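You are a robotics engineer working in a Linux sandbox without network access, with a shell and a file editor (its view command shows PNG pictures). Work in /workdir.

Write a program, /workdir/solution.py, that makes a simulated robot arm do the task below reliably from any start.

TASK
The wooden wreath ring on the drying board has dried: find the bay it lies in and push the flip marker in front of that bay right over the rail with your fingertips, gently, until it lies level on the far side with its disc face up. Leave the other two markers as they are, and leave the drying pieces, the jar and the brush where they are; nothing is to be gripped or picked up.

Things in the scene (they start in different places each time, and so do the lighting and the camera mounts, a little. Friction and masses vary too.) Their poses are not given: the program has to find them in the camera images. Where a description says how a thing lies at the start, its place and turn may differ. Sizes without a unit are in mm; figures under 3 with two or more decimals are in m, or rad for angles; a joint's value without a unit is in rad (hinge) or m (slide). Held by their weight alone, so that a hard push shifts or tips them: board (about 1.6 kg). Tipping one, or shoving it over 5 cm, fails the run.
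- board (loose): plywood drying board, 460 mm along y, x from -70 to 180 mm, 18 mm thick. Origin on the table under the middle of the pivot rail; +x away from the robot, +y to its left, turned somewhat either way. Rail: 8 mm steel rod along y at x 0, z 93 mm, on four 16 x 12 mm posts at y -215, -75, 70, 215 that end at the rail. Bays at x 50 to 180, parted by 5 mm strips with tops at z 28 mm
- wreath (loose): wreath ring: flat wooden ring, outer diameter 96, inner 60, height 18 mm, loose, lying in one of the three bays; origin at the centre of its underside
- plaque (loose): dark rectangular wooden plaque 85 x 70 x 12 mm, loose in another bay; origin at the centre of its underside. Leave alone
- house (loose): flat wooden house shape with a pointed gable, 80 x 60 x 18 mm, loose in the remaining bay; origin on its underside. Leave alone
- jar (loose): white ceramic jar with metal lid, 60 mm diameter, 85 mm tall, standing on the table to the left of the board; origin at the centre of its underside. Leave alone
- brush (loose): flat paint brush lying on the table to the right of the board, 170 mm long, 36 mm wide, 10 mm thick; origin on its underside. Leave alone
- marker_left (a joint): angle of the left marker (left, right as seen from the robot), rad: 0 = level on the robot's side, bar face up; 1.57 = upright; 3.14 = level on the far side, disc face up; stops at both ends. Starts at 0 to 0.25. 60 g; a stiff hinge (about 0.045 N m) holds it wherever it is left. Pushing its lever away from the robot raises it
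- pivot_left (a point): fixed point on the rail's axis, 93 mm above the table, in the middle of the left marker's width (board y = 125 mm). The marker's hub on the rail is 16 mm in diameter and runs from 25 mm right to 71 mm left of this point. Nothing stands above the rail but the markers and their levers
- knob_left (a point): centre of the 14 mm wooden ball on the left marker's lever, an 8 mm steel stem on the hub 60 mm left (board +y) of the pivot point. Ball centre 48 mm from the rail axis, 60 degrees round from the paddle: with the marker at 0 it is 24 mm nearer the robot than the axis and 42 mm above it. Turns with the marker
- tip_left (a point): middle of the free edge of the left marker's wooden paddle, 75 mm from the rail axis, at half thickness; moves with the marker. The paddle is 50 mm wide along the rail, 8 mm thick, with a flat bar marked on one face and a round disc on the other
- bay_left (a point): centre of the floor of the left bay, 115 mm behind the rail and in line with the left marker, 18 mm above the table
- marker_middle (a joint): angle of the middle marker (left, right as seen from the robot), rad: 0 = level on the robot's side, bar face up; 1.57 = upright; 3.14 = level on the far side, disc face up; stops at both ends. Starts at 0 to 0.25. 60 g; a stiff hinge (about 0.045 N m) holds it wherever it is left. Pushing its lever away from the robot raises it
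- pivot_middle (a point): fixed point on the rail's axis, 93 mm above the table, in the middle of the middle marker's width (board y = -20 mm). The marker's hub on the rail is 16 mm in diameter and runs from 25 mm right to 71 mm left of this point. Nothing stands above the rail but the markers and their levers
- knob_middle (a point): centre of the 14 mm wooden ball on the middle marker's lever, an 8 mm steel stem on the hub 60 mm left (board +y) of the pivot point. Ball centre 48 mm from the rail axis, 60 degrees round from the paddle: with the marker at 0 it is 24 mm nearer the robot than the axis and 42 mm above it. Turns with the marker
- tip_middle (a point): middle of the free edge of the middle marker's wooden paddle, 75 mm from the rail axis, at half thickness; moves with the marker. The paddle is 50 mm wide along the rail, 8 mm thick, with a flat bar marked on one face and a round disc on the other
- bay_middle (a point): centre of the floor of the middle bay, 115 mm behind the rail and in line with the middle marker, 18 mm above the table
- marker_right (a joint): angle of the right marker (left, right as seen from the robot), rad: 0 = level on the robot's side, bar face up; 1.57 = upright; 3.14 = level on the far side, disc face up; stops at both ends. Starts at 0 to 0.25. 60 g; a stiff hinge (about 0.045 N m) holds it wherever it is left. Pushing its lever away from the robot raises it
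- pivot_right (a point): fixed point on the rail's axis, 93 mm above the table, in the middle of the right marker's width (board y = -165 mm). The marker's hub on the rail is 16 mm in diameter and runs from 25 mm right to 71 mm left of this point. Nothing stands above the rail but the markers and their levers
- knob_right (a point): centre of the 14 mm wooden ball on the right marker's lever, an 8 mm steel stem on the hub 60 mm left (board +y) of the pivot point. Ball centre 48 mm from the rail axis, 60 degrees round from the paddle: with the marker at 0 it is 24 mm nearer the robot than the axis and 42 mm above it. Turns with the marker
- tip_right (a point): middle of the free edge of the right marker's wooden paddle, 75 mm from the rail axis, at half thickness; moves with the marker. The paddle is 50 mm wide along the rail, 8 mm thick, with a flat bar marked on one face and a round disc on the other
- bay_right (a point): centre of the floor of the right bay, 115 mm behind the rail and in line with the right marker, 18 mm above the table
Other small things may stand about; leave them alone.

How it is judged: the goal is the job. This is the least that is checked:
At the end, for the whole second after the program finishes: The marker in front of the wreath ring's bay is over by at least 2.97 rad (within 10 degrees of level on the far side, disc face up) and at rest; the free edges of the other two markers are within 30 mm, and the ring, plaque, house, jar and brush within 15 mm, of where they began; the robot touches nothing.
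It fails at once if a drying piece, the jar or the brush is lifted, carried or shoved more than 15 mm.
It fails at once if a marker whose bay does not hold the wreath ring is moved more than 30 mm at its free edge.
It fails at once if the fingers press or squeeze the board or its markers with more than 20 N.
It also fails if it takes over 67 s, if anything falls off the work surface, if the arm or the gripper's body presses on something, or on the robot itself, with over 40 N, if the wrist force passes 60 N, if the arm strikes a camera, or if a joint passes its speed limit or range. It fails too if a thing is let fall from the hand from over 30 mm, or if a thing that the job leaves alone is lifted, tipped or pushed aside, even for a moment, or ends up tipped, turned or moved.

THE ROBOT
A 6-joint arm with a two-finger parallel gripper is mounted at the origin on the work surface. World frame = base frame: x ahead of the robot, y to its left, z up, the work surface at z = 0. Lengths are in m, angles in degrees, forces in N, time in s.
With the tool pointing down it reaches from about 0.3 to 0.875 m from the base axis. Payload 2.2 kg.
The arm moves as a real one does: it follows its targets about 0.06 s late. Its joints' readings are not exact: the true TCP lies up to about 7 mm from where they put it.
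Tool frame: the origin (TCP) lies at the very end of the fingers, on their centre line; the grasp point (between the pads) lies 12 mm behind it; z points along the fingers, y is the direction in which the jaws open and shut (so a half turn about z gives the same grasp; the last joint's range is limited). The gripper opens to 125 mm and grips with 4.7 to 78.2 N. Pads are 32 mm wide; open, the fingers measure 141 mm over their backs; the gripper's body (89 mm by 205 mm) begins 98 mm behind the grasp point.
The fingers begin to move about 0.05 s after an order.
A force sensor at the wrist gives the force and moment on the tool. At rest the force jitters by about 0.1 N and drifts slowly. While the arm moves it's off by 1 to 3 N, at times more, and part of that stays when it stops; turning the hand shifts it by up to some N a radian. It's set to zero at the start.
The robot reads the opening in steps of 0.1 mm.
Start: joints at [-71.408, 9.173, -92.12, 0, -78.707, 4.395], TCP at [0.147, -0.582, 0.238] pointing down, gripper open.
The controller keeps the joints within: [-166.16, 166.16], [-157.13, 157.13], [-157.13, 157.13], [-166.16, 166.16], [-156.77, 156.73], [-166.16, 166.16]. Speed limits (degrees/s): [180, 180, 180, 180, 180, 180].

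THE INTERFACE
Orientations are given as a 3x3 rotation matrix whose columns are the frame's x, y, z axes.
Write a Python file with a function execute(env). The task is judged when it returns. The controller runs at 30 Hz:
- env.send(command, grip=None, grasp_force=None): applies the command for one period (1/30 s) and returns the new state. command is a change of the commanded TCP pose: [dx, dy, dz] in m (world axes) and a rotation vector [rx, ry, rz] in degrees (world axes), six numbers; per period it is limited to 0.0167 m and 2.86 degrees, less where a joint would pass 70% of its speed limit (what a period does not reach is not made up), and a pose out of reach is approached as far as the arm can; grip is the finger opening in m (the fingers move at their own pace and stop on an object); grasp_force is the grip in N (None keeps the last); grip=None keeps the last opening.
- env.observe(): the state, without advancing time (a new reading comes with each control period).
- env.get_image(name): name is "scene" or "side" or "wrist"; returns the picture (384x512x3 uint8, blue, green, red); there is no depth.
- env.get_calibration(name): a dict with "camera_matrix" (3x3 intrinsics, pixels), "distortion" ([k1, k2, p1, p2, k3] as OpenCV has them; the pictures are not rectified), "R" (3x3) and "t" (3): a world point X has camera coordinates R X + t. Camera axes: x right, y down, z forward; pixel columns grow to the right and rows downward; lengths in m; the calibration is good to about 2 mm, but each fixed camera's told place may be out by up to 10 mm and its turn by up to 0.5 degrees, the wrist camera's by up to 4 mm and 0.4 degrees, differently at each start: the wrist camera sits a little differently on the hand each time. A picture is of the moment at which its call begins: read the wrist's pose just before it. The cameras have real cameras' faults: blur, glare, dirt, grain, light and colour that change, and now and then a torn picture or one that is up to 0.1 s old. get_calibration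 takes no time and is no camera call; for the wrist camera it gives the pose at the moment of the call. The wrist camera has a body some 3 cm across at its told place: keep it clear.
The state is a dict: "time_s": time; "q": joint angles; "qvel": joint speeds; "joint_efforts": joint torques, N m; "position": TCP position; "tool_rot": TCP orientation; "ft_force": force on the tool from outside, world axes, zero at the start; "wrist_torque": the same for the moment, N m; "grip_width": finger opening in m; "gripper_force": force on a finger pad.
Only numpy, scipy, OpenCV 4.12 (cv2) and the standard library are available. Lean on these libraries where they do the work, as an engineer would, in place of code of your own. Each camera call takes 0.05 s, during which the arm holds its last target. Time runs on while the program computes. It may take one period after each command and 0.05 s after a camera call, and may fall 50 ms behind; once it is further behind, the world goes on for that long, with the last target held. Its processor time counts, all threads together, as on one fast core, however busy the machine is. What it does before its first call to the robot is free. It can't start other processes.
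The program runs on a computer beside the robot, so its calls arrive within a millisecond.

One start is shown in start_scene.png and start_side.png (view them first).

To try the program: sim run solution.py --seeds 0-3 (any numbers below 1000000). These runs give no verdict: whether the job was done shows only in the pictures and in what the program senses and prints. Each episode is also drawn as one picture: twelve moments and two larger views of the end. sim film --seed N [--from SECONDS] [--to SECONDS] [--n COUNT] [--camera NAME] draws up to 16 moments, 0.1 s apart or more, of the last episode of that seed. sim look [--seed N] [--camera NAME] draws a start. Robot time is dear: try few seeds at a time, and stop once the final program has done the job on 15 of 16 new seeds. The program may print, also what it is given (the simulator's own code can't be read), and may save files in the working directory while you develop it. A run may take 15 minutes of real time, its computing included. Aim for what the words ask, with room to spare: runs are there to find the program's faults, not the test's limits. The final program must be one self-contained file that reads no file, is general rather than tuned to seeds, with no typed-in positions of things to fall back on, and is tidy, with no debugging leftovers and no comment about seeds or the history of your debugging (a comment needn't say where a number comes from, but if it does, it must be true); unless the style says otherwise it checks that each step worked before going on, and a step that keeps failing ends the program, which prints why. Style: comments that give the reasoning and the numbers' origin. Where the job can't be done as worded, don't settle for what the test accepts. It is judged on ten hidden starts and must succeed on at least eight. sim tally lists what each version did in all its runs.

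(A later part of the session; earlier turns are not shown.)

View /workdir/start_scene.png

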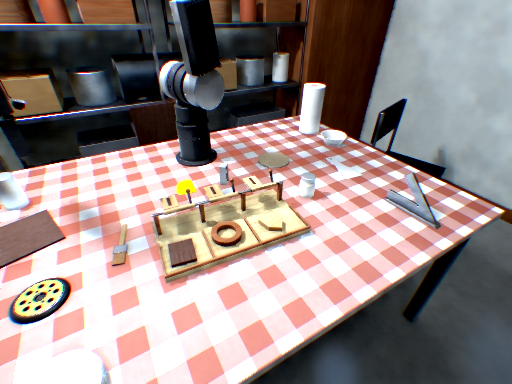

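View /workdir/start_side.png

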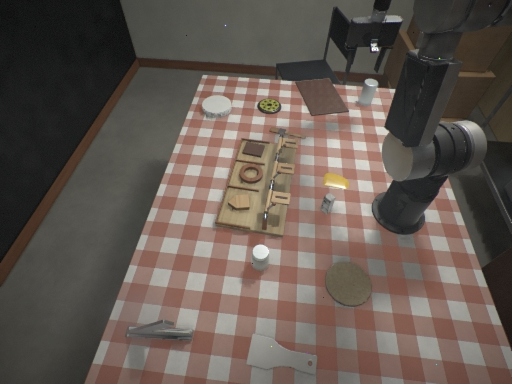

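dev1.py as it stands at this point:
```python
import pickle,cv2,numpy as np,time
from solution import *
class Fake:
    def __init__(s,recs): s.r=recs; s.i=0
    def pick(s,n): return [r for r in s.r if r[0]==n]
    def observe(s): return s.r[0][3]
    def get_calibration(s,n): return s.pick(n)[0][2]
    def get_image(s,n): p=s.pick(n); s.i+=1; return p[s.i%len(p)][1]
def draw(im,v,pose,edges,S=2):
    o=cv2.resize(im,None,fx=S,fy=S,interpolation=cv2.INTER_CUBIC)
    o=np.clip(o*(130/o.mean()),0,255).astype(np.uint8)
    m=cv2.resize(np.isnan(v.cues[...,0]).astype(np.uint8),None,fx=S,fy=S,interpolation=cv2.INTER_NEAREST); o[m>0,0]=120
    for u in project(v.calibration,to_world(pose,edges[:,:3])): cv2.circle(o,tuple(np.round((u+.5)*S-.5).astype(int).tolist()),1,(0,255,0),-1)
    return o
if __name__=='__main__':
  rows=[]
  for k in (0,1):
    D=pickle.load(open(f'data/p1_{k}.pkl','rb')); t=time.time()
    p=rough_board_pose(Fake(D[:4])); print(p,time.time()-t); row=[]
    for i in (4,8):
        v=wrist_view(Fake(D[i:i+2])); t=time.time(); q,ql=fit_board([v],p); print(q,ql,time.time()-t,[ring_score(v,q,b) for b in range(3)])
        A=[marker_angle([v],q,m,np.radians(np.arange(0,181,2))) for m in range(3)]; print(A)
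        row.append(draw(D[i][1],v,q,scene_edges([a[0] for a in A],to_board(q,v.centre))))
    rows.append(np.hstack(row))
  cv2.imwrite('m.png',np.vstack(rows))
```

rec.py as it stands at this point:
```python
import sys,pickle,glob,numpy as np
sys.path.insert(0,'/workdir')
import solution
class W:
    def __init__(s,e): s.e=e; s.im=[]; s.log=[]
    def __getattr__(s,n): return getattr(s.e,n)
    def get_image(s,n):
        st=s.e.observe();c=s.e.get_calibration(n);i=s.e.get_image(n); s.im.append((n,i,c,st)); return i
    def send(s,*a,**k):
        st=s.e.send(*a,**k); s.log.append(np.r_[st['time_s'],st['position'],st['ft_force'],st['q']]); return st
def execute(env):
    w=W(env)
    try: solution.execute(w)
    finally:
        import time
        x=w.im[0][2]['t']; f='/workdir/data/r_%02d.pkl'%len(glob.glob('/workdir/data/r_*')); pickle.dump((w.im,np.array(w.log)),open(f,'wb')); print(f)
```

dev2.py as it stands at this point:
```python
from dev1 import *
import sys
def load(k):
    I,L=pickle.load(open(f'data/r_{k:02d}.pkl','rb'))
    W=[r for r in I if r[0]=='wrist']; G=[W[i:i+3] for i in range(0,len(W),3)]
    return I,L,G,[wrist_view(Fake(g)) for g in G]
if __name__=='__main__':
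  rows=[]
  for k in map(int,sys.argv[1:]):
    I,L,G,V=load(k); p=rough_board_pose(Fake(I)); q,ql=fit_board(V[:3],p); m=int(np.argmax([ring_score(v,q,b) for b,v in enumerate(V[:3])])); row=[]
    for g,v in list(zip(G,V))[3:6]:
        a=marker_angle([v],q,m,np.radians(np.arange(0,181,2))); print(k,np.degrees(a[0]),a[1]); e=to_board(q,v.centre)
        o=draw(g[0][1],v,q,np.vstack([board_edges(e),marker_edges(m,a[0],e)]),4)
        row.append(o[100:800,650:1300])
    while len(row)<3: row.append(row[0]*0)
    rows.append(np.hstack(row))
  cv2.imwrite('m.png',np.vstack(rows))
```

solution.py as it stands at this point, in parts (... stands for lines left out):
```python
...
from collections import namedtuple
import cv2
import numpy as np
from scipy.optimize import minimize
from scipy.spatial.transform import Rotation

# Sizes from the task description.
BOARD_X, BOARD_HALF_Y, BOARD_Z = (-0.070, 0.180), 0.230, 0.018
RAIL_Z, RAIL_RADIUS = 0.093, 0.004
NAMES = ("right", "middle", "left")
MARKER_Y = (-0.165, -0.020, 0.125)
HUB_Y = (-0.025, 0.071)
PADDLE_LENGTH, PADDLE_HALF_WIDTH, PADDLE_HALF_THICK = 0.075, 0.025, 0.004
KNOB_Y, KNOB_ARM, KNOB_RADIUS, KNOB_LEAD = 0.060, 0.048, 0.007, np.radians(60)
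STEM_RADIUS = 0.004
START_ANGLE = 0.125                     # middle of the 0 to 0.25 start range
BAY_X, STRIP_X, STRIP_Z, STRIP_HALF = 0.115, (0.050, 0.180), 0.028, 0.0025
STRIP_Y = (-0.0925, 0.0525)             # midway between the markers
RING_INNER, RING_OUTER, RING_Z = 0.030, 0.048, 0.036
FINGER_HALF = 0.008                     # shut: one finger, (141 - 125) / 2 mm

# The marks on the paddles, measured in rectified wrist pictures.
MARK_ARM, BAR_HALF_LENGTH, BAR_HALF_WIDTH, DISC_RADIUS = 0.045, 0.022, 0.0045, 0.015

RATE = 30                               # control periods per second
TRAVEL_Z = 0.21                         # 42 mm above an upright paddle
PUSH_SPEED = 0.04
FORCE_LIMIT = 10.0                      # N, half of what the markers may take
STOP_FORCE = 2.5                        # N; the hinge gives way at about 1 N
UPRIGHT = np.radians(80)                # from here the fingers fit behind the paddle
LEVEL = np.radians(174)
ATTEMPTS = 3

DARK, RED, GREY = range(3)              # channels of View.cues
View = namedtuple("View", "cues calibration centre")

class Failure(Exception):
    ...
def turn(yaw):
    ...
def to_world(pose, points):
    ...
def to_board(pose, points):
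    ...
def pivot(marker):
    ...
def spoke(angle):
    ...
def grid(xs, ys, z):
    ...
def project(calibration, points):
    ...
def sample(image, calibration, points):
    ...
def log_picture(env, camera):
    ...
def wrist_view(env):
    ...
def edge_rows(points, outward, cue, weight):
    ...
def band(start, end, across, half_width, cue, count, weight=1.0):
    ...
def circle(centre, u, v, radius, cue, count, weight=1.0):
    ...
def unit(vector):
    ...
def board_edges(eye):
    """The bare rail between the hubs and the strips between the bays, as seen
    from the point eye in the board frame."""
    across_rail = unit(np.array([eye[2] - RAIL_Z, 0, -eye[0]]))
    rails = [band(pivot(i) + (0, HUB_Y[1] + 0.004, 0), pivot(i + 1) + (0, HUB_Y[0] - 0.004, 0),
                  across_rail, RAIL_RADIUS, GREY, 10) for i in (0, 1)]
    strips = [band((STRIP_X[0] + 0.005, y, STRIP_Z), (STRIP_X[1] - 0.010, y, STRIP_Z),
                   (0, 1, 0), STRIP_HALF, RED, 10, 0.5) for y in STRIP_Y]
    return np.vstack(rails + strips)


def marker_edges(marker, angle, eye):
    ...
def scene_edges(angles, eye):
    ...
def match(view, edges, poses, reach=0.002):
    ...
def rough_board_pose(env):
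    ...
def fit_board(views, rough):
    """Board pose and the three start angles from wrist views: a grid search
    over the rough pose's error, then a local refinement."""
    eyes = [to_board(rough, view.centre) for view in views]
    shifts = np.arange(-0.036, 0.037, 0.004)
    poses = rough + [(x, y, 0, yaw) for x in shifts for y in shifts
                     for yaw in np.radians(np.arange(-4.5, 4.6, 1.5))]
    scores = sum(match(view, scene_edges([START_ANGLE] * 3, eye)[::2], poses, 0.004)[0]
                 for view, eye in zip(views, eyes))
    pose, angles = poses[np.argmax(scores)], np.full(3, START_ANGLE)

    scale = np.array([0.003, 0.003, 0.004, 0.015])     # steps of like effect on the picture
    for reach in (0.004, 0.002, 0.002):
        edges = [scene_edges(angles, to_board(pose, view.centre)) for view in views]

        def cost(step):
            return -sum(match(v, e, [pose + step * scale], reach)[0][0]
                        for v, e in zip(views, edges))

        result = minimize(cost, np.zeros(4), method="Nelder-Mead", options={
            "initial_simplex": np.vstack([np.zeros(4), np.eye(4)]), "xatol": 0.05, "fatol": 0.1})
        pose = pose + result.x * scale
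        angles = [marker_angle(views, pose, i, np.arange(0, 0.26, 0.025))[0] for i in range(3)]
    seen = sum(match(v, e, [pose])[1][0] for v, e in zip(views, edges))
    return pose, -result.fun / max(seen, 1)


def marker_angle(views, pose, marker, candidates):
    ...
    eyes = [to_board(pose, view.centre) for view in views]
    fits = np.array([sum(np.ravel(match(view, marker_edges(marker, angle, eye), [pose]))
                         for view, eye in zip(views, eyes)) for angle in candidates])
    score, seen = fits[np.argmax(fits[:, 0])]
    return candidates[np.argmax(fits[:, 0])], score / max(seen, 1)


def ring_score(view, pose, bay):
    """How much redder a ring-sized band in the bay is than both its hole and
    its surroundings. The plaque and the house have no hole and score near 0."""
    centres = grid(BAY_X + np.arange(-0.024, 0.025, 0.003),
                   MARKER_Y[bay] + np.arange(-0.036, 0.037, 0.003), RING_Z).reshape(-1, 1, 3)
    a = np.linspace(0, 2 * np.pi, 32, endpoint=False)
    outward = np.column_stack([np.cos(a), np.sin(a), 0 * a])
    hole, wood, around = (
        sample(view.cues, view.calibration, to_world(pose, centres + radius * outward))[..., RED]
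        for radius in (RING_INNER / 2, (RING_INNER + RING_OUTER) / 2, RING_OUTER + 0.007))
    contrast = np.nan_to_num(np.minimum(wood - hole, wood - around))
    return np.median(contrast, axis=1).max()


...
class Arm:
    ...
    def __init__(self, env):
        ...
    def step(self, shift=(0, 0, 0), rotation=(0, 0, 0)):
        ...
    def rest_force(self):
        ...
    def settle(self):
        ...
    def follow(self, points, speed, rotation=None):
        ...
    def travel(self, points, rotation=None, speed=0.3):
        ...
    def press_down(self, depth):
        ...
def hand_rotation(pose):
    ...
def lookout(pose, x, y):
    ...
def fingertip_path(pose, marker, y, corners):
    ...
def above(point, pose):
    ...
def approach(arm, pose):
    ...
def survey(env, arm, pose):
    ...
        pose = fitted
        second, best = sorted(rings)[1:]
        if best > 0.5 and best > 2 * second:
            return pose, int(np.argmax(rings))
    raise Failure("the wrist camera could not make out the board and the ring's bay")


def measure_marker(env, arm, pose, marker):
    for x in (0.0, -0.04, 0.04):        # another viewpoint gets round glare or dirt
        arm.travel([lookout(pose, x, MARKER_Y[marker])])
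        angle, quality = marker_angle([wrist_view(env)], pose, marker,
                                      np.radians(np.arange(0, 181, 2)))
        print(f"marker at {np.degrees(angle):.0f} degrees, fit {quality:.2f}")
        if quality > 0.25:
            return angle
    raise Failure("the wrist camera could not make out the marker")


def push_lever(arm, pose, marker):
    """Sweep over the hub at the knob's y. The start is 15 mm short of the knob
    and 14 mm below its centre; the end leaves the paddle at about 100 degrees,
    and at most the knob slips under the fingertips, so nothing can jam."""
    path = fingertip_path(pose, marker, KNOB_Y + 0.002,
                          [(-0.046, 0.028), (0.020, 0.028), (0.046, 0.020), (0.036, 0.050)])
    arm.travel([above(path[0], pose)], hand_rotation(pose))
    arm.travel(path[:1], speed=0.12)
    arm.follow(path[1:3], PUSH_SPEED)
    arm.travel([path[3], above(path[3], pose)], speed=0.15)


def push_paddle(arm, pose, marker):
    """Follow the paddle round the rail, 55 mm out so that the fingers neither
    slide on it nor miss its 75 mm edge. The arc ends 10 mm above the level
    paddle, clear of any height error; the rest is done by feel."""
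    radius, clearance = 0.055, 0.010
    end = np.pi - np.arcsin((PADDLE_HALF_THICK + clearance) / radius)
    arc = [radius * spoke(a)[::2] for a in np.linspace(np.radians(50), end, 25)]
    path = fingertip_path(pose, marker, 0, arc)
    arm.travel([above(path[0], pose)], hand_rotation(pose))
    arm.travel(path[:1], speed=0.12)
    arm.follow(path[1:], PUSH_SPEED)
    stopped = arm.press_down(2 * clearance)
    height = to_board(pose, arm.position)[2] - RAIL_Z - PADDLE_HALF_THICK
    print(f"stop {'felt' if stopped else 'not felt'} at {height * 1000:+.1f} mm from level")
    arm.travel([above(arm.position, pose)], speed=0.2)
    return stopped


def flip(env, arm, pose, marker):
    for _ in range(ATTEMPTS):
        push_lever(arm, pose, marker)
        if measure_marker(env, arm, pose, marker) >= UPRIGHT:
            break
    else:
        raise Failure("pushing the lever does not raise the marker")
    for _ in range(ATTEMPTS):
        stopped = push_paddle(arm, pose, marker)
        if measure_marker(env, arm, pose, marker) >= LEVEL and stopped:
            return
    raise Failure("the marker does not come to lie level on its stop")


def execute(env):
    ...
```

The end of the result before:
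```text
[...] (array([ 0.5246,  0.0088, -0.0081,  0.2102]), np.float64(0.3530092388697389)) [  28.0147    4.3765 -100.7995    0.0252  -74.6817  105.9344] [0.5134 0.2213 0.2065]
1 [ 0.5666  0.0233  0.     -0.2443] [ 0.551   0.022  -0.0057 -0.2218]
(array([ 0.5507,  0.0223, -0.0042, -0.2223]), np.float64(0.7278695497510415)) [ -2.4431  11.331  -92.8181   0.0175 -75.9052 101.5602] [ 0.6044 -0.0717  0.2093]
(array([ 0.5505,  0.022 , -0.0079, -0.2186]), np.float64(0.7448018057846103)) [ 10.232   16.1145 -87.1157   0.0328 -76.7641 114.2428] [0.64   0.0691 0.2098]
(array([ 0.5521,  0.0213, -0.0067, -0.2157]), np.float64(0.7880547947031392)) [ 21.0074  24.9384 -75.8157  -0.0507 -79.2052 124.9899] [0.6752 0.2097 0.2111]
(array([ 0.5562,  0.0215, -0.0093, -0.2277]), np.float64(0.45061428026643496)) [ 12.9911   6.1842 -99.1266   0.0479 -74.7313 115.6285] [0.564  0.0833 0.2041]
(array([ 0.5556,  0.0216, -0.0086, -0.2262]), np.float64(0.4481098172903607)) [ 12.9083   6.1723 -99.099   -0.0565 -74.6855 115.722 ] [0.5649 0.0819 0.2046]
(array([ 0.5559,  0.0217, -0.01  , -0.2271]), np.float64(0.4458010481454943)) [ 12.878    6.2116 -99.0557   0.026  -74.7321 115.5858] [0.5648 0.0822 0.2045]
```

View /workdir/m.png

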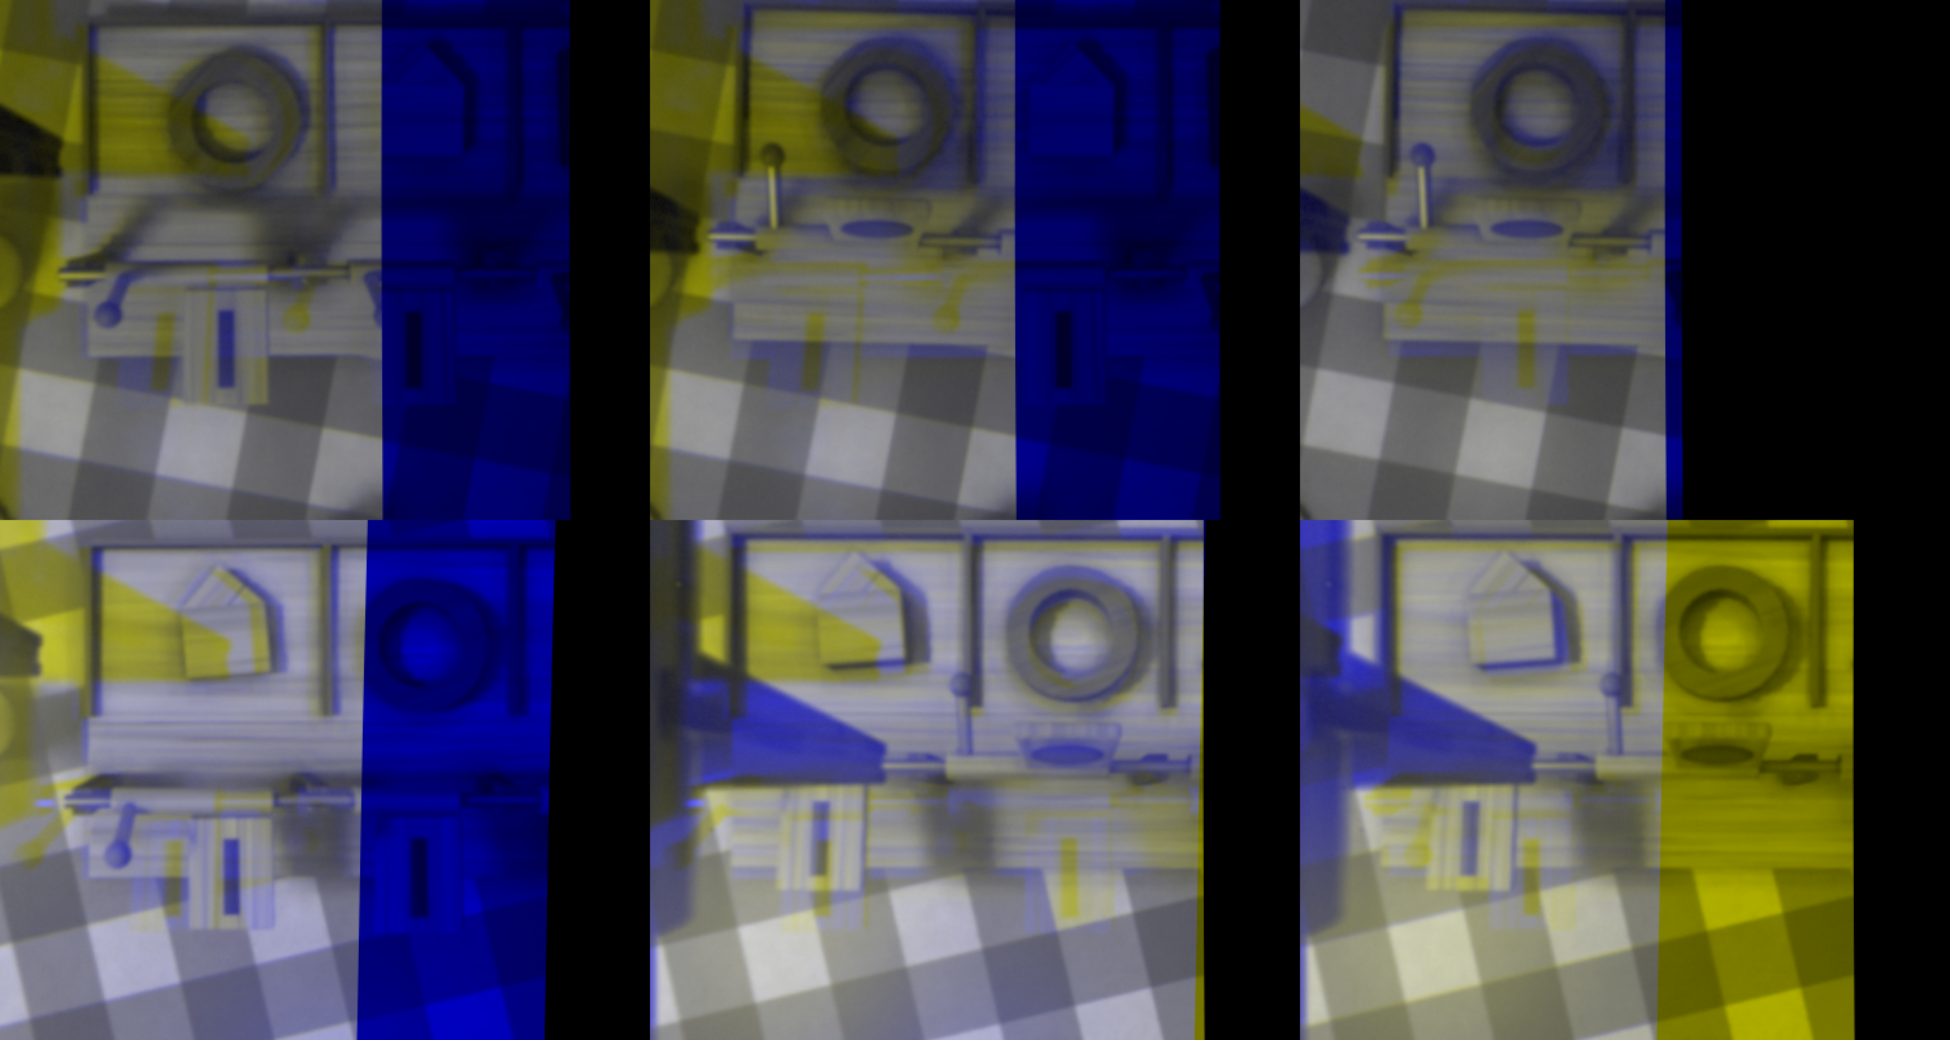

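```bash
cd /workdir; cat > dev4.py <<'E'
from dev2 import *
np.set_printoptions(precision=1,suppress=True,linewidth=160)
for k in map(int,sys.argv[1:]):
    I,L,G,V=load(k); p=rough_board_pose(Fake(I)); q,ql=fit_board(V[:3],p); print(k)
    B=(to_board(q,L[:,1:4])+[.008,0,-.093])*1000; F=L[:,4:7]@turn(q[3])
    for i in range(0,len(L),4):
        if B[i,2]<60 and L[i,0]<27: print(round(L[i,0],2),B[i],F[i])
E
python3 dev4.py 0 1; sim film --seed 1 --from 10.5 --to 15 --n 12 --camera side
```

```text
0
9.17 [-46.  187.5  50.3] [-0.2  0.  -0.2]
9.3 [-46.  187.6  38.2] [ 0.2  0.3 -0.2]
9.43 [-46.  187.6  30.5] [-0.1  0.1 -0.3]
9.57 [-45.9 187.6  28.2] [-0.1 -0.  -0.1]
9.7 [-45.7 187.7  28.4] [-0.1 -0.1  0.2]
9.83 [-45.5 187.8  28.5] [0.1 0.1 0.4]
9.97 [-45.6 187.7  28.4] [-0.2  0.1 -0. ]
10.1 [-45.9 187.7  27.9] [-0.3 -0.1 -0.2]
10.23 [-44.  188.2  28. ] [-0.1 -0.1  0.4]
10.37 [-41.7 188.3  28.2] [-0.2 -0.1  0.1]
10.5 [-39.  188.   28.3] [-0.  0.  0.]
10.63 [-35.9 187.7  28.3] [-0.1 -0.1 -0.3]
10.77 [-32.3 187.6  28.3] [-0.4  0.1 -0.1]
10.9 [-28.3 187.5  28.2] [-0.1  0.1  0.3]
11.03 [-24.5 187.4  28.2] [-2.6  0.5  1.9]
11.17 [-20.  187.4  28.3] [-2.4  0.4  2.2]
11.3 [-14.8 187.4  28.2] [-2.1  0.7  1.8]
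11.43 [ -9.5 187.3  28.1] [-2.   0.2  1.3]
11.57 [ -4.1 187.3  28. ] [-1.6  0.2  1.3]
11.7 [  1.1 187.2  27.9] [-1.8  0.2  0.3]
11.83 [  5.8 187.1  27.4] [-2.5  0.1  0. ]
11.97 [ 11.2 187.   27.3] [-2.2 -0.5 -0.6]
12.1 [ 17.1 187.   27.8] [-1.6  0.2 -0.6]
12.23 [ 22.  187.   27.7] [-1.9  0.3  0.4]
12.37 [ 25.5 186.8  26.2] [-2.   0.   0.3]
12.5 [ 29.6 186.7  24.8] [-1.9  0.   0.7]
12.63 [ 33.7 186.8  23.8] [-1.5  0.   0.7]
12.77 [ 35.6 186.8  22.1] [-3.5  0.2 -0.2]
12.9 [ 39.5 186.9  21.7] [-1.9  0.1 -0. ]
13.03 [ 41.9 186.9  21.1] [-2.7  0.2  0.1]
13.17 [ 43.7 186.9  20.5] [-2.6  0.4  0.1]
13.3 [ 45.  186.9  20.2] [-2.5  0.4  0.1]
13.43 [ 45.7 186.9  20. ] [-2.6  0.2 -0. ]
13.57 [ 45.9 186.9  20. ] [-2.5  0.1 -0.2]
13.7 [ 45.7 186.6  25.8] [ 0.6 -0.2 -1. ]
13.83 [ 40.8 185.9  39.4] [ 0.4 -0.6 -1.3]
13.97 [ 35.6 186.3  57.3] [-1.5  0.5 -0.5]
1
9.72 [-46.2  42.1  53.5] [ 0.3 -0.6 -0.1]
9.86 [-46.2  42.2  40.6] [ 0.  -0.2 -0.4]
9.99 [-46.2  42.3  31.8] [-0.3 -0.1 -0. ]
10.12 [-46.1  42.4  28.2] [-0.  -0.3 -0.3]
10.26 [-45.7  42.6  28.5] [ 0.2 -0.2  0.4]
10.39 [-45.8  42.5  28.4] [-0.1 -0.1  0.3]
10.52 [-46.   42.4  28.3] [-0.3 -0.3 -0.3]
10.66 [-45.9  42.5  28.2] [ 0.1 -0.  -0. ]
10.79 [-45.   42.9  27.8] [-0.2 -0.2  0. ]
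10.92 [-42.5  43.1  28.2] [-0.1 -0.3  0.2]
11.06 [-39.8  42.8  28.2] [-0.3 -0.3  0.2]
11.19 [-36.6  42.6  28.2] [-0.3 -0.3  0.3]
11.32 [-32.9  42.6  28.2] [-0.5 -0.4 -0. ]
11.46 [-29.2  42.4  28.2] [-0.3 -0.2  0.1]
11.59 [-25.1  42.3  28.2] [-0.1 -0.1 -0.2]
11.72 [-20.6  42.3  28.2] [-0.3 -0.   0.3]
11.86 [-16.8  42.3  28.3] [-2.7  0.3  2.8]
11.99 [-11.1  42.3  28.2] [-2.1  0.2  2.3]
12.12 [-5.5 42.3 28. ] [-1.4  0.2  1.3]
12.26 [-0.2 42.2 28. ] [-1.2  0.   1.4]
12.39 [ 4.6 42.1 27.7] [-2.6  0.6  1.1]
12.52 [ 9.2 41.9 27.3] [-2.2 -0.1 -0.7]
12.66 [14.4 41.8 27.2] [-2.5 -0.3 -0.5]
12.79 [20.2 41.8 27.7] [-2.2  0.   0.1]
12.92 [24.5 41.7 26.5] [-2.5 -0.2 -0.1]
13.06 [28.4 41.6 25.2] [-1.8 -0.2  0.2]
13.19 [32.6 41.7 24. ] [-1.6 -0.6  0.1]
13.32 [36.2 41.8 23.1] [-1.6 -0.1  0.4]
13.46 [38.7 41.8 22. ] [-2.7 -0.3  0.1]
13.59 [39.8 41.7 20.4] [-4.8  0.1 -1.3]
13.72 [41.4 41.6 19.6] [-5.   0.2 -1.7]
13.86 [43.4 41.6 19.6] [-4.7 -0.3 -1.5]
13.99 [44.9 41.7 19.6] [-4.7 -0.4 -1.5]
14.12 [45.5 41.8 19.8] [-4.5 -0.6 -1.7]
14.26 [46.7 41.8 23. ] [-0.4  0.1 -1.7]
14.39 [43.9 41.  36.4] [ 0.2 -0.8 -1.2]
14.52 [38.2 41.4 53.8] [-1.3 -0.6 -0.3]
17.74 [-35.5 -19.7  56.4] [-0.1 -0.8 -0.7]
17.88 [-35.7 -19.5  46.5] [-0.2 -0.  -0.4]
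18.01 [-35.7 -19.4  42.3] [-0.2 -0.3 -0.3]
18.14 [-35.2 -19.2  42.7] [0.2 0.  0.4]
18.27 [-35.3 -19.3  42.6] [0.1 0.1 0.5]
18.41 [-35.5 -19.3  42.4] [-0.2 -0.1  0.1]
18.54 [-35.4 -19.3  42.5] [-0.2 -0.1  0. ]
18.68 [-34.1 -18.9  43.2] [-0.1 -0.4  0.2]
18.81 [-32.7 -19.   44.4] [-0.1 -0.1  0.1]
18.94 [-31.  -19.6  45.5] [-0.2  0.  -0.1]
19.08 [-28.8 -19.8  46.8] [-0.4 -0.4 -0.3]
19.21 [-26.2 -19.9  48.4] [-0.4 -0.1  0.1]
19.34 [-23.2 -20.   49.9] [-0.3 -0.3 -0. ]
19.48 [-19.8 -20.   51.3] [-0.4 -0.2  0. ]
19.61 [-15.9 -20.   52.6] [-0.3 -0.5 -0. ]
19.74 [-11.6 -20.   53.7] [-0.5 -0.2 -0.1]
19.88 [ -7.  -20.   54.5] [-0.5 -0.1 -0. ]
20.01 [ -2.2 -20.   54.9] [-0.4 -0.6  0.1]
20.14 [  2.9 -20.   54.8] [-0.1  0.   0.1]
20.27 [  8.1 -20.1  54.3] [-0.2 -0.1 -0. ]
20.41 [ 12.8 -20.1  53.3] [-0.8 -0.3  1. ]
20.54 [ 17.5 -20.2  51.8] [-0.9 -0.2  0.8]
20.68 [ 22.9 -20.2  49.8] [-0.7 -0.1  1.3]
20.81 [ 27.8 -20.1  47.3] [-0.8 -0.3  1.2]
20.94 [ 32.2 -20.   44.5] [-0.5 -0.6  1.3]
21.08 [ 36.2 -20.   41.4] [-0.2 -0.   1.5]
21.21 [ 39.7 -20.   38.1] [-0.5 -0.2  1.5]
21.34 [ 42.7 -20.   34.7] [-0.1 -0.2  1.4]
21.48 [ 45.2 -20.   31.4] [ 0.1 -0.4  1.3]
21.61 [ 47.3 -20.   28.1] [-0.  -0.4  1.1]
21.74 [ 49.  -20.   25.1] [ 0.1 -0.3  1.5]
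21.88 [ 50.3 -20.   22.3] [ 0.7 -0.7  1.4]
22.01 [ 51.2 -20.   19.8] [ 0.5 -0.4  1.2]
22.14 [ 51.9 -20.   17.7] [ 0.2 -0.3  1.3]
22.28 [ 52.5 -20.1  16.1] [ 0.3 -0.5  1.3]
22.41 [ 52.8 -20.1  14.9] [ 0.4 -0.6  1.2]
22.54 [ 53.  -20.1  14.2] [ 0.3 -0.6  1. ]
22.68 [ 53.1 -20.1  14. ] [ 0.3 -0.5  0.9]
22.81 [ 53.1 -20.1  14. ] [ 0.2 -0.4  0.8]
22.94 [ 53.1 -20.1  14. ] [ 0.2 -0.4  0.9]
23.08 [ 53.2 -20.   13.7] [-0.2 -0.6  0.8]
23.21 [ 53.3 -20.   13.2] [-0.4 -0.8  0.9]
23.34 [ 53.5 -19.9  12.7] [-0.6 -0.8  1. ]
23.48 [ 53.8 -19.7  12.2] [-0.7 -0.5  1. ]
23.61 [ 54.  -19.7  11.3] [ 0.1 -0.5  1. ]
23.74 [ 53.9 -19.7  10.6] [ 0.4 -0.2  1.2]
23.88 [ 53.5 -19.8   9.7] [ 0.4 -0.2  1.1]
24.01 [ 53.3 -19.8   8.9] [ 0.5 -0.2  1. ]
24.14 [ 53.2 -19.9   8.2] [0.6 0.  1.2]
24.28 [ 53.2 -19.9   7.5] [ 0.7 -0.2  1.1]
24.41 [ 53.2 -19.9   6.8] [ 0.6 -0.3  1.1]
24.54 [ 53.1 -19.9   6.2] [ 0.6 -0.2  1.3]
24.68 [ 53.2 -19.9   5.7] [ 0.2 -0.3  2.4]
24.81 [ 53.2 -19.9   5.7] [-0.1 -0.2  4. ]
24.94 [ 48.5 -21.1  10.4] [-1.6  0.3 -2.8]
25.08 [ 51.9 -20.2  33.2] [ 0.1 -0.5 -0.5]
25.21 [ 53.1 -19.8  59.9] [-0.   0.1 -0.3]
picture: /workdir/pics/part_0_1.png
```

```bash
cd /workdir; python3 - <<'E'
s=open('solution.py').read()
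def rep(a,b):
    global s
    assert s.count(a)==1,a
    s=s.replace(a,b)
def between(a,b,new):
    global s
    i=s.index(a); j=s.index(b,i); s=s[:i]+new+s[j:]
rep("0.045, 0.022, 0.0045, 0.015","0.045, 0.022, 0.0045, 0.019")
rep("RAIL_Z, RAIL_RADIUS = 0.093, 0.004","RAIL_Z, RAIL_RADIUS, END_POST_Y = 0.093, 0.004, 0.215")
rep("UPRIGHT = np.radians(80) ","UPRIGHT = np.radians(70) ")
between('    """The bare rail between','    strips = [','''    """The bare stretches of the rail and the strips between the bays, as seen
    from the point eye in the board frame."""
    across_rail = unit(np.array([eye[2] - RAIL_Z, 0, -eye[0]]))
    starts = [-END_POST_Y] + [y + HUB_Y[1] + 0.003 for y in MARKER_Y]
    ends = [y + HUB_Y[0] - 0.003 for y in MARKER_Y] + [END_POST_Y]
    rails = [band((0, a, RAIL_Z), (0, b, RAIL_Z), across_rail, RAIL_RADIUS, GREY,
                  round((b - a) / 0.004)) for a, b in zip(starts, ends)]
''')
between("        angles = [marker_angle(views","def ring_score",'''        angles = [fit_marker(views, [pose], i, np.arange(0, 0.26, 0.025))[0] for i in range(3)]
    seen = sum(match(v, e, [pose])[1][0] for v, e in zip(views, edges))
    return pose, -result.fun / max(seen, 1)


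def fit_marker(views, poses, marker, angles):
    """The best of the given marker angles and board poses, and the mean
    contrast of the marker's own edges there."""
    eyes = [to_board(np.mean(poses, axis=0), view.centre) for view in views]
    board = sum(match(view, board_edges(eye), poses)[0] for view, eye in zip(views, eyes))
    fits = np.array([np.sum([match(view, marker_edges(marker, angle, eye), poses)
                             for view, eye in zip(views, eyes)], axis=0) for angle in angles])
    score, seen = fits[:, 0], fits[:, 1]
    best = np.unravel_index(np.argmax(score + board), score.shape)
    return angles[best[0]], poses[best[1]], score[best] / max(seen[best], 1)


''')
between("def measure_marker","def push_paddle",'''def measure_marker(env, arm, pose, marker):
    """The marker's angle and the board's pose, which a push may have shifted."""
    shifts = grid(np.arange(-4, 11) * 0.001, np.arange(-3, 4) * 0.001, 0).reshape(-1, 3)
    poses = np.column_stack([to_world(pose, shifts), np.full(len(shifts), pose[3])])
    for x in (-0.01, -0.05, 0.03):      # another viewpoint gets round glare or dirt
        arm.travel([lookout(pose, x, MARKER_Y[marker])])
        angle, fitted, quality = fit_marker([wrist_view(env)], poses, marker,
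                                            np.radians(np.arange(0, 181, 2)))
        print(f"marker at {np.degrees(angle):.0f} degrees, fit {quality:.2f}, "
              f"board shift {np.round(to_board(pose, fitted[:3])[:2] * 1000)} mm")
        if quality > 0.3:
            return angle, fitted
    raise Failure("the wrist camera could not make out the marker")


def push_lever(arm, pose, marker):
    """Carry the lever round the rail until the paddle is about upright.

    A straight sweep rubs against the turn, and its 2.5 N and more slide the
    board. On this inward spiral the fingers climb faster than the knob and
    then slip down the stem, so friction helps the turn. It starts 15 mm short
    of the knob, passes 6 mm under the knob's neck and ends 11 mm off the hub.
    """
    angles = np.linspace(0, 145, 30)
    radii = np.interp(angles, (0, 40, 90, 145), (0.046, 0.038, 0.036, 0.030))
    spiral = [r * spoke(a)[::2] for r, a in zip(radii, np.radians(angles))]
    path = fingertip_path(pose, marker, KNOB_Y + 0.002, spiral + [(0.016, 0.035)])
    arm.travel([above(path[0], pose)], hand_rotation(pose))
    arm.travel(path[:1], speed=0.12)
    arm.follow(path[1:-1], PUSH_SPEED)
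    arm.follow(path[-1:], PUSH_SPEED)
    arm.travel([above(path[-1], pose)], speed=0.15)


''')
rep("np.radians(50), end","np.radians(35), end")
rep('''    arm.travel([above(arm.position, pose)], speed=0.2)''','''    arm.follow([arm.position + (0, 0, clearance)], PUSH_SPEED / 2)    # let go without a jerk
    arm.travel([above(arm.position, pose)], speed=0.15)''')
rep('''        if measure_marker(env, arm, pose, marker) >= UPRIGHT:''','''        angle, pose = measure_marker(env, arm, pose, marker)
        if angle >= UPRIGHT:''')
rep('''        if measure_marker(env, arm, pose, marker) >= LEVEL and stopped:''','''        angle, pose = measure_marker(env, arm, pose, marker)
        if angle >= LEVEL and stopped:''')
open('solution.py','w').write(s)
E
cat > dev2.py <<'E'
from dev1 import *
import sys,solution
def load(k):
    I,L=pickle.load(open(f'data/r_{k:02d}.pkl','rb'))
    W=[r for r in I if r[0]=='wrist']; G=[W[i:i+3] for i in range(0,len(W),3)]
    return I,L,G,[wrist_view(Fake(g)) for g in G]
if __name__=='__main__':
  row=[]
  for k in map(int,sys.argv[1:]):
    I,L,G,V=load(k); p=rough_board_pose(Fake(I)); q,ql=fit_board(V[:3],p); m=int(np.argmax([ring_score(v,q,b) for b,v in enumerate(V[:3])]))
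    shifts = grid(np.arange(-4, 11) * 0.001, np.arange(-3, 4) * 0.001, 0).reshape(-1, 3)
    poses = np.column_stack([to_world(q, shifts), np.full(len(shifts), q[3])])
    for g,v in list(zip(G,V))[3:6]:
        a,f,ql=fit_marker([v],poses,m,np.radians(np.arange(0,181,2))); print(k,np.degrees(a),round(ql,2),np.round(to_board(q,f[:3])*1000)); e=to_board(q,v.centre)
        o=draw(g[0][1],v,f,np.vstack([board_edges(e),marker_edges(m,a,e)]),3)
        row.append(o[50:600,400:900])
  while len(row)%4: row.append(row[0]*0)
  cv2.imwrite('m.png',np.vstack([np.hstack(row[i:i+4]) for i in range(0,len(row),4)]))
E
python3 dev2.py 0 1 && sim run rec.py --seeds 1-2 && python3 dev4.py 2 3 | awk '$1<16'; python3 dev2.py 2 3
```

View /workdir/m.png

```text
0 98.0 0.73 [9. 0. 0.]
0 96.00000000000001 0.72 [9. 0. 0.]
0 98.0 0.78 [9. 0. 0.]
1 98.0 0.68 [ 5. -0.  0.]
1 178.0 0.68 [ 4. -0.  0.]
1 178.0 0.68 [ 4. -0.  0.]
seed 1: ran (30.58 s, 0.5 s of it while the program computed)
  peaks (forces smoothed over 0.04 s; joint_speed as a share of its limit): {'wrist_N': 4.24, 'joint_speed': 0.24}
  printed:
    board pose [ 0.5171  0.0091 -0.005   0.2089], fit 0.77, rings [0.08 0.27 1.83]
    the ring lies in the left bay
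    marker at 94 degrees, fit 0.79, board shift [1. 1.] mm
    stop felt at +0.5 mm from level
    marker at 180 degrees, fit 0.79, board shift [-0. -1.] mm
    done: the marker lies level on the far side
    /workdir/data/r_03.pkl
seed 2: ran (31.24 s, 0.66 s of it while the program computed)
  peaks (forces smoothed over 0.04 s; joint_speed as a share of its limit): {'wrist_N': 4.62, 'joint_speed': 0.29}
  printed:
    board pose [ 0.551   0.0219 -0.0053 -0.2221], fit 0.73, rings [0.05 1.47 0.17]
    the ring lies in the middle bay
    marker at 90 degrees, fit 0.65, board shift [0. 1.] mm
    stop felt at +0.7 mm from level
    marker at 180 degrees, fit 0.69, board shift [0. 0.] mm
    done: the marker lies level on the far side
    /workdir/data/r_02.pkl
seed 1 drawn, picture: /workdir/pics/film_7_1.png
seed 2 drawn, picture: /workdir/pics/film_7_2.png
2 run
2
9.94 [-46.1  42.1  45.1] [-0.1 -0.7 -0.2]
10.07 [-46.1  42.2  30.3] [-0.1 -0.5  0.2]
10.21 [-46.1  42.3  17.6] [-0.2 -0.4 -0.1]
10.34 [-46.   42.3   8. ] [-0.1 -0.2 -0. ]
10.48 [-46.   42.4   2.1] [-0.3 -0.3 -0.5]
10.61 [-45.9  42.4   0.3] [-0.2 -0.3 -0.2]
10.74 [-45.8  42.5   0.5] [-0.2 -0.1  0.1]
10.88 [-45.7  42.5   0.6] [-0.  -0.3  0.3]
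11.01 [-45.8  42.5   0.5] [-0.  -0.3  0.2]
11.14 [-45.8  42.5   0.4] [-0.1 -0.3 -0.3]
11.28 [-46.4  42.2   1.4] [-0.4 -0.1  0. ]
11.41 [-45.4  42.6   3.9] [-0.1 -0.2  0.3]
11.54 [-44.1  42.4   6.6] [-0.  -0.3 -0. ]
11.68 [-42.6  42.2   9.4] [-0.3 -0.4 -0.3]
11.81 [-40.8  42.   12.5] [-0.  -0.3  0.1]
11.94 [-38.3  42.   16.3] [-0.1 -0.3  0.2]
12.08 [-35.4  42.1  19.6] [-0.1 -0.  -0.1]
12.21 [-32.3  42.   22.2] [ 0.1 -0.4 -0.1]
12.34 [-28.6  41.9  25. ] [ 0.  -0.2 -0.1]
12.48 [-24.8  41.9  28.3] [-0.2 -0.5  0. ]
12.61 [-20.4  42.   31.2] [-0.2 -0.6 -0.1]
12.74 [-16.7  41.9  33. ] [-1.6  0.5 -0.1]
12.88 [-11.1  41.9  34.7] [-1.6  0.4  0. ]
13.01 [-5.7 41.9 35.8] [-1.5  0.1  0.4]
13.14 [-0.2 42.  36.1] [-1.4 -0.2  1.9]
13.28 [ 4.3 42.  34.9] [-1.4  0.6  1.4]
13.41 [ 8.  41.7 32.9] [-1.5 -0.1  1.6]
13.54 [12.6 41.8 31.2] [-1.3 -0.2  2.9]
13.68 [15.9 41.8 28.6] [-0.8 -0.1  2.6]
13.81 [18.7 41.9 26.3] [-1.1 -0.1  2.6]
13.94 [20.9 41.8 23.8] [-0.2 -0.1  2.8]
14.08 [22.2 41.8 21.6] [-0.3 -0.2  2.5]
14.21 [23.4 41.8 19.8] [-0.1 -0.3  2.5]
14.34 [24.3 41.8 18.5] [ 0.4 -0.   2.4]
14.48 [24.8 41.8 17.7] [ 0.6 -0.2  2.8]
14.61 [24.3 41.7 17. ] [-0.   0.1  2.1]
14.74 [24.3 41.8 17.1] [0.1 0.  1.7]
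14.88 [23.5 41.7 20.4] [-0.2 -0.2 -0.3]
15.01 [21.7 41.3 25.5] [-0.2 -0.4  0.1]
15.14 [19.  41.6 30.2] [-0.1 -0.1  0.2]
15.28 [17.  41.9 33.7] [-0.4 -0.2  0.1]
15.41 [16.1 42.  35.2] [-0.  -0.2  0.3]
15.54 [13.9 41.1 36.2] [-0.3 -0.4 -1.3]
15.68 [13.8 41.1 47.8] [ 0.1  0.3 -0.9]
3
9.16 [-45.9 187.6  57.4] [-0.2  0.1  0.4]
9.29 [-45.9 187.6  41.6] [0.3 0.5 0. ]
9.43 [-45.9 187.6  27.2] [-0.1  0.3 -0.1]
9.56 [-45.9 187.7  15.1] [0.2 0.3 0. ]
9.69 [-45.8 187.7   6.2] [ 0.3  0.  -0. ]
9.82 [-45.8 187.7   1.3] [-0.   0.1 -0. ]
9.96 [-45.6 187.8   0.5] [-0.4 -0.   0.1]
10.09 [-45.7 187.8   0.4] [-0.3 -0.  -0.1]
10.22 [-45.5 187.8   0.5] [ 0.  -0.   0.2]
10.36 [-45.5 187.8   0.6] [0.  0.  0.2]
10.49 [-45.6 187.8   0.7] [ 0.1 -0.  -0. ]
10.62 [-46.5 187.6   1.9] [-0.1 -0.1 -0.6]
10.76 [-45.  187.5   4.6] [-0.2  0.2 -0.3]
10.89 [-43.7 187.3   7.3] [-0.1  0.1 -0.2]
11.02 [-42.2 187.1  10.1] [-0.3 -0.  -0. ]
11.16 [-40.2 187.   13.5] [-0.1 -0.1 -0.4]
11.29 [-37.5 187.1  17.2] [-0.   0.1  0.1]
11.42 [-34.8 187.   20.1] [-0.1 -0.  -0.4]
11.56 [-31.4 187.   22.9] [-0.3 -0.1 -0. ]
11.69 [-27.7 186.9  25.7] [-0.4 -0.  -0.5]
11.82 [-24.3 186.9  29. ] [-1.3  0.1 -0.5]
11.96 [-20.1 186.8  31.4] [-1.  -0.4 -0.7]
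12.09 [-14.9 186.9  33.7] [-0.9 -0.3 -1.2]
12.22 [ -9.6 186.9  35.1] [-1.4  0.  -0.5]
12.36 [ -4.4 186.9  35.7] [-1.3 -0.4 -0.9]
12.49 [  0.6 186.9  35.6] [-1.6 -0.2  0.3]
12.62 [  5.2 186.9  34.8] [-1.3 -0.   1.6]
12.76 [  9.7 186.9  32.9] [-1.5 -0.2  2.8]
12.89 [ 13.5 187.   30.5] [-0.8 -0.1  2.2]
13.02 [ 16.9 187.   28.1] [-1.   0.1  2.2]
13.16 [ 19.2 187.   25.5] [-0.7  0.   2.5]
13.29 [ 21.1 187.   23.2] [-0.4  0.3  2.2]
13.42 [ 22.5 186.9  21.1] [-0.1 -0.2  2.1]
13.56 [ 23.7 187.   19.5] [ 0.2 -0.1  2.4]
13.69 [ 23.9 186.9  18. ] [-0.  -0.   1.9]
13.82 [ 24.3 186.9  17.3] [0.2 0.1 1.7]
13.96 [ 24.4 186.9  17.1] [0.  0.1 1.8]
14.09 [ 24.4 186.9  17.6] [0.4 0.1 0.4]
14.22 [ 23.3 186.7  21.9] [-0.  -0.   0.4]
14.36 [ 21.1 186.2  26.9] [-0.3 -0.2  0. ]
14.49 [ 18.4 186.5  31.2] [-0.1  0.2 -0.1]
14.62 [ 16.7 186.8  34.3] [0.  0.1 0.1]
14.76 [ 16.  186.9  35.2] [ 0.3  0.2 -0.1]
14.89 [ 12.9 186.2  37.7] [-0.5 -0.4 -1.5]
15.02 [ 14.4 186.6  52.6] [ 0.  -0.6 -0.4]
2 90.0 0.65 [0. 1. 0.]
2 180.0 0.69 [0. 1. 0.]
3 94.0 0.79 [1. 1. 0.]
3 180.0 0.79 [ 1. -0.  0.]
```

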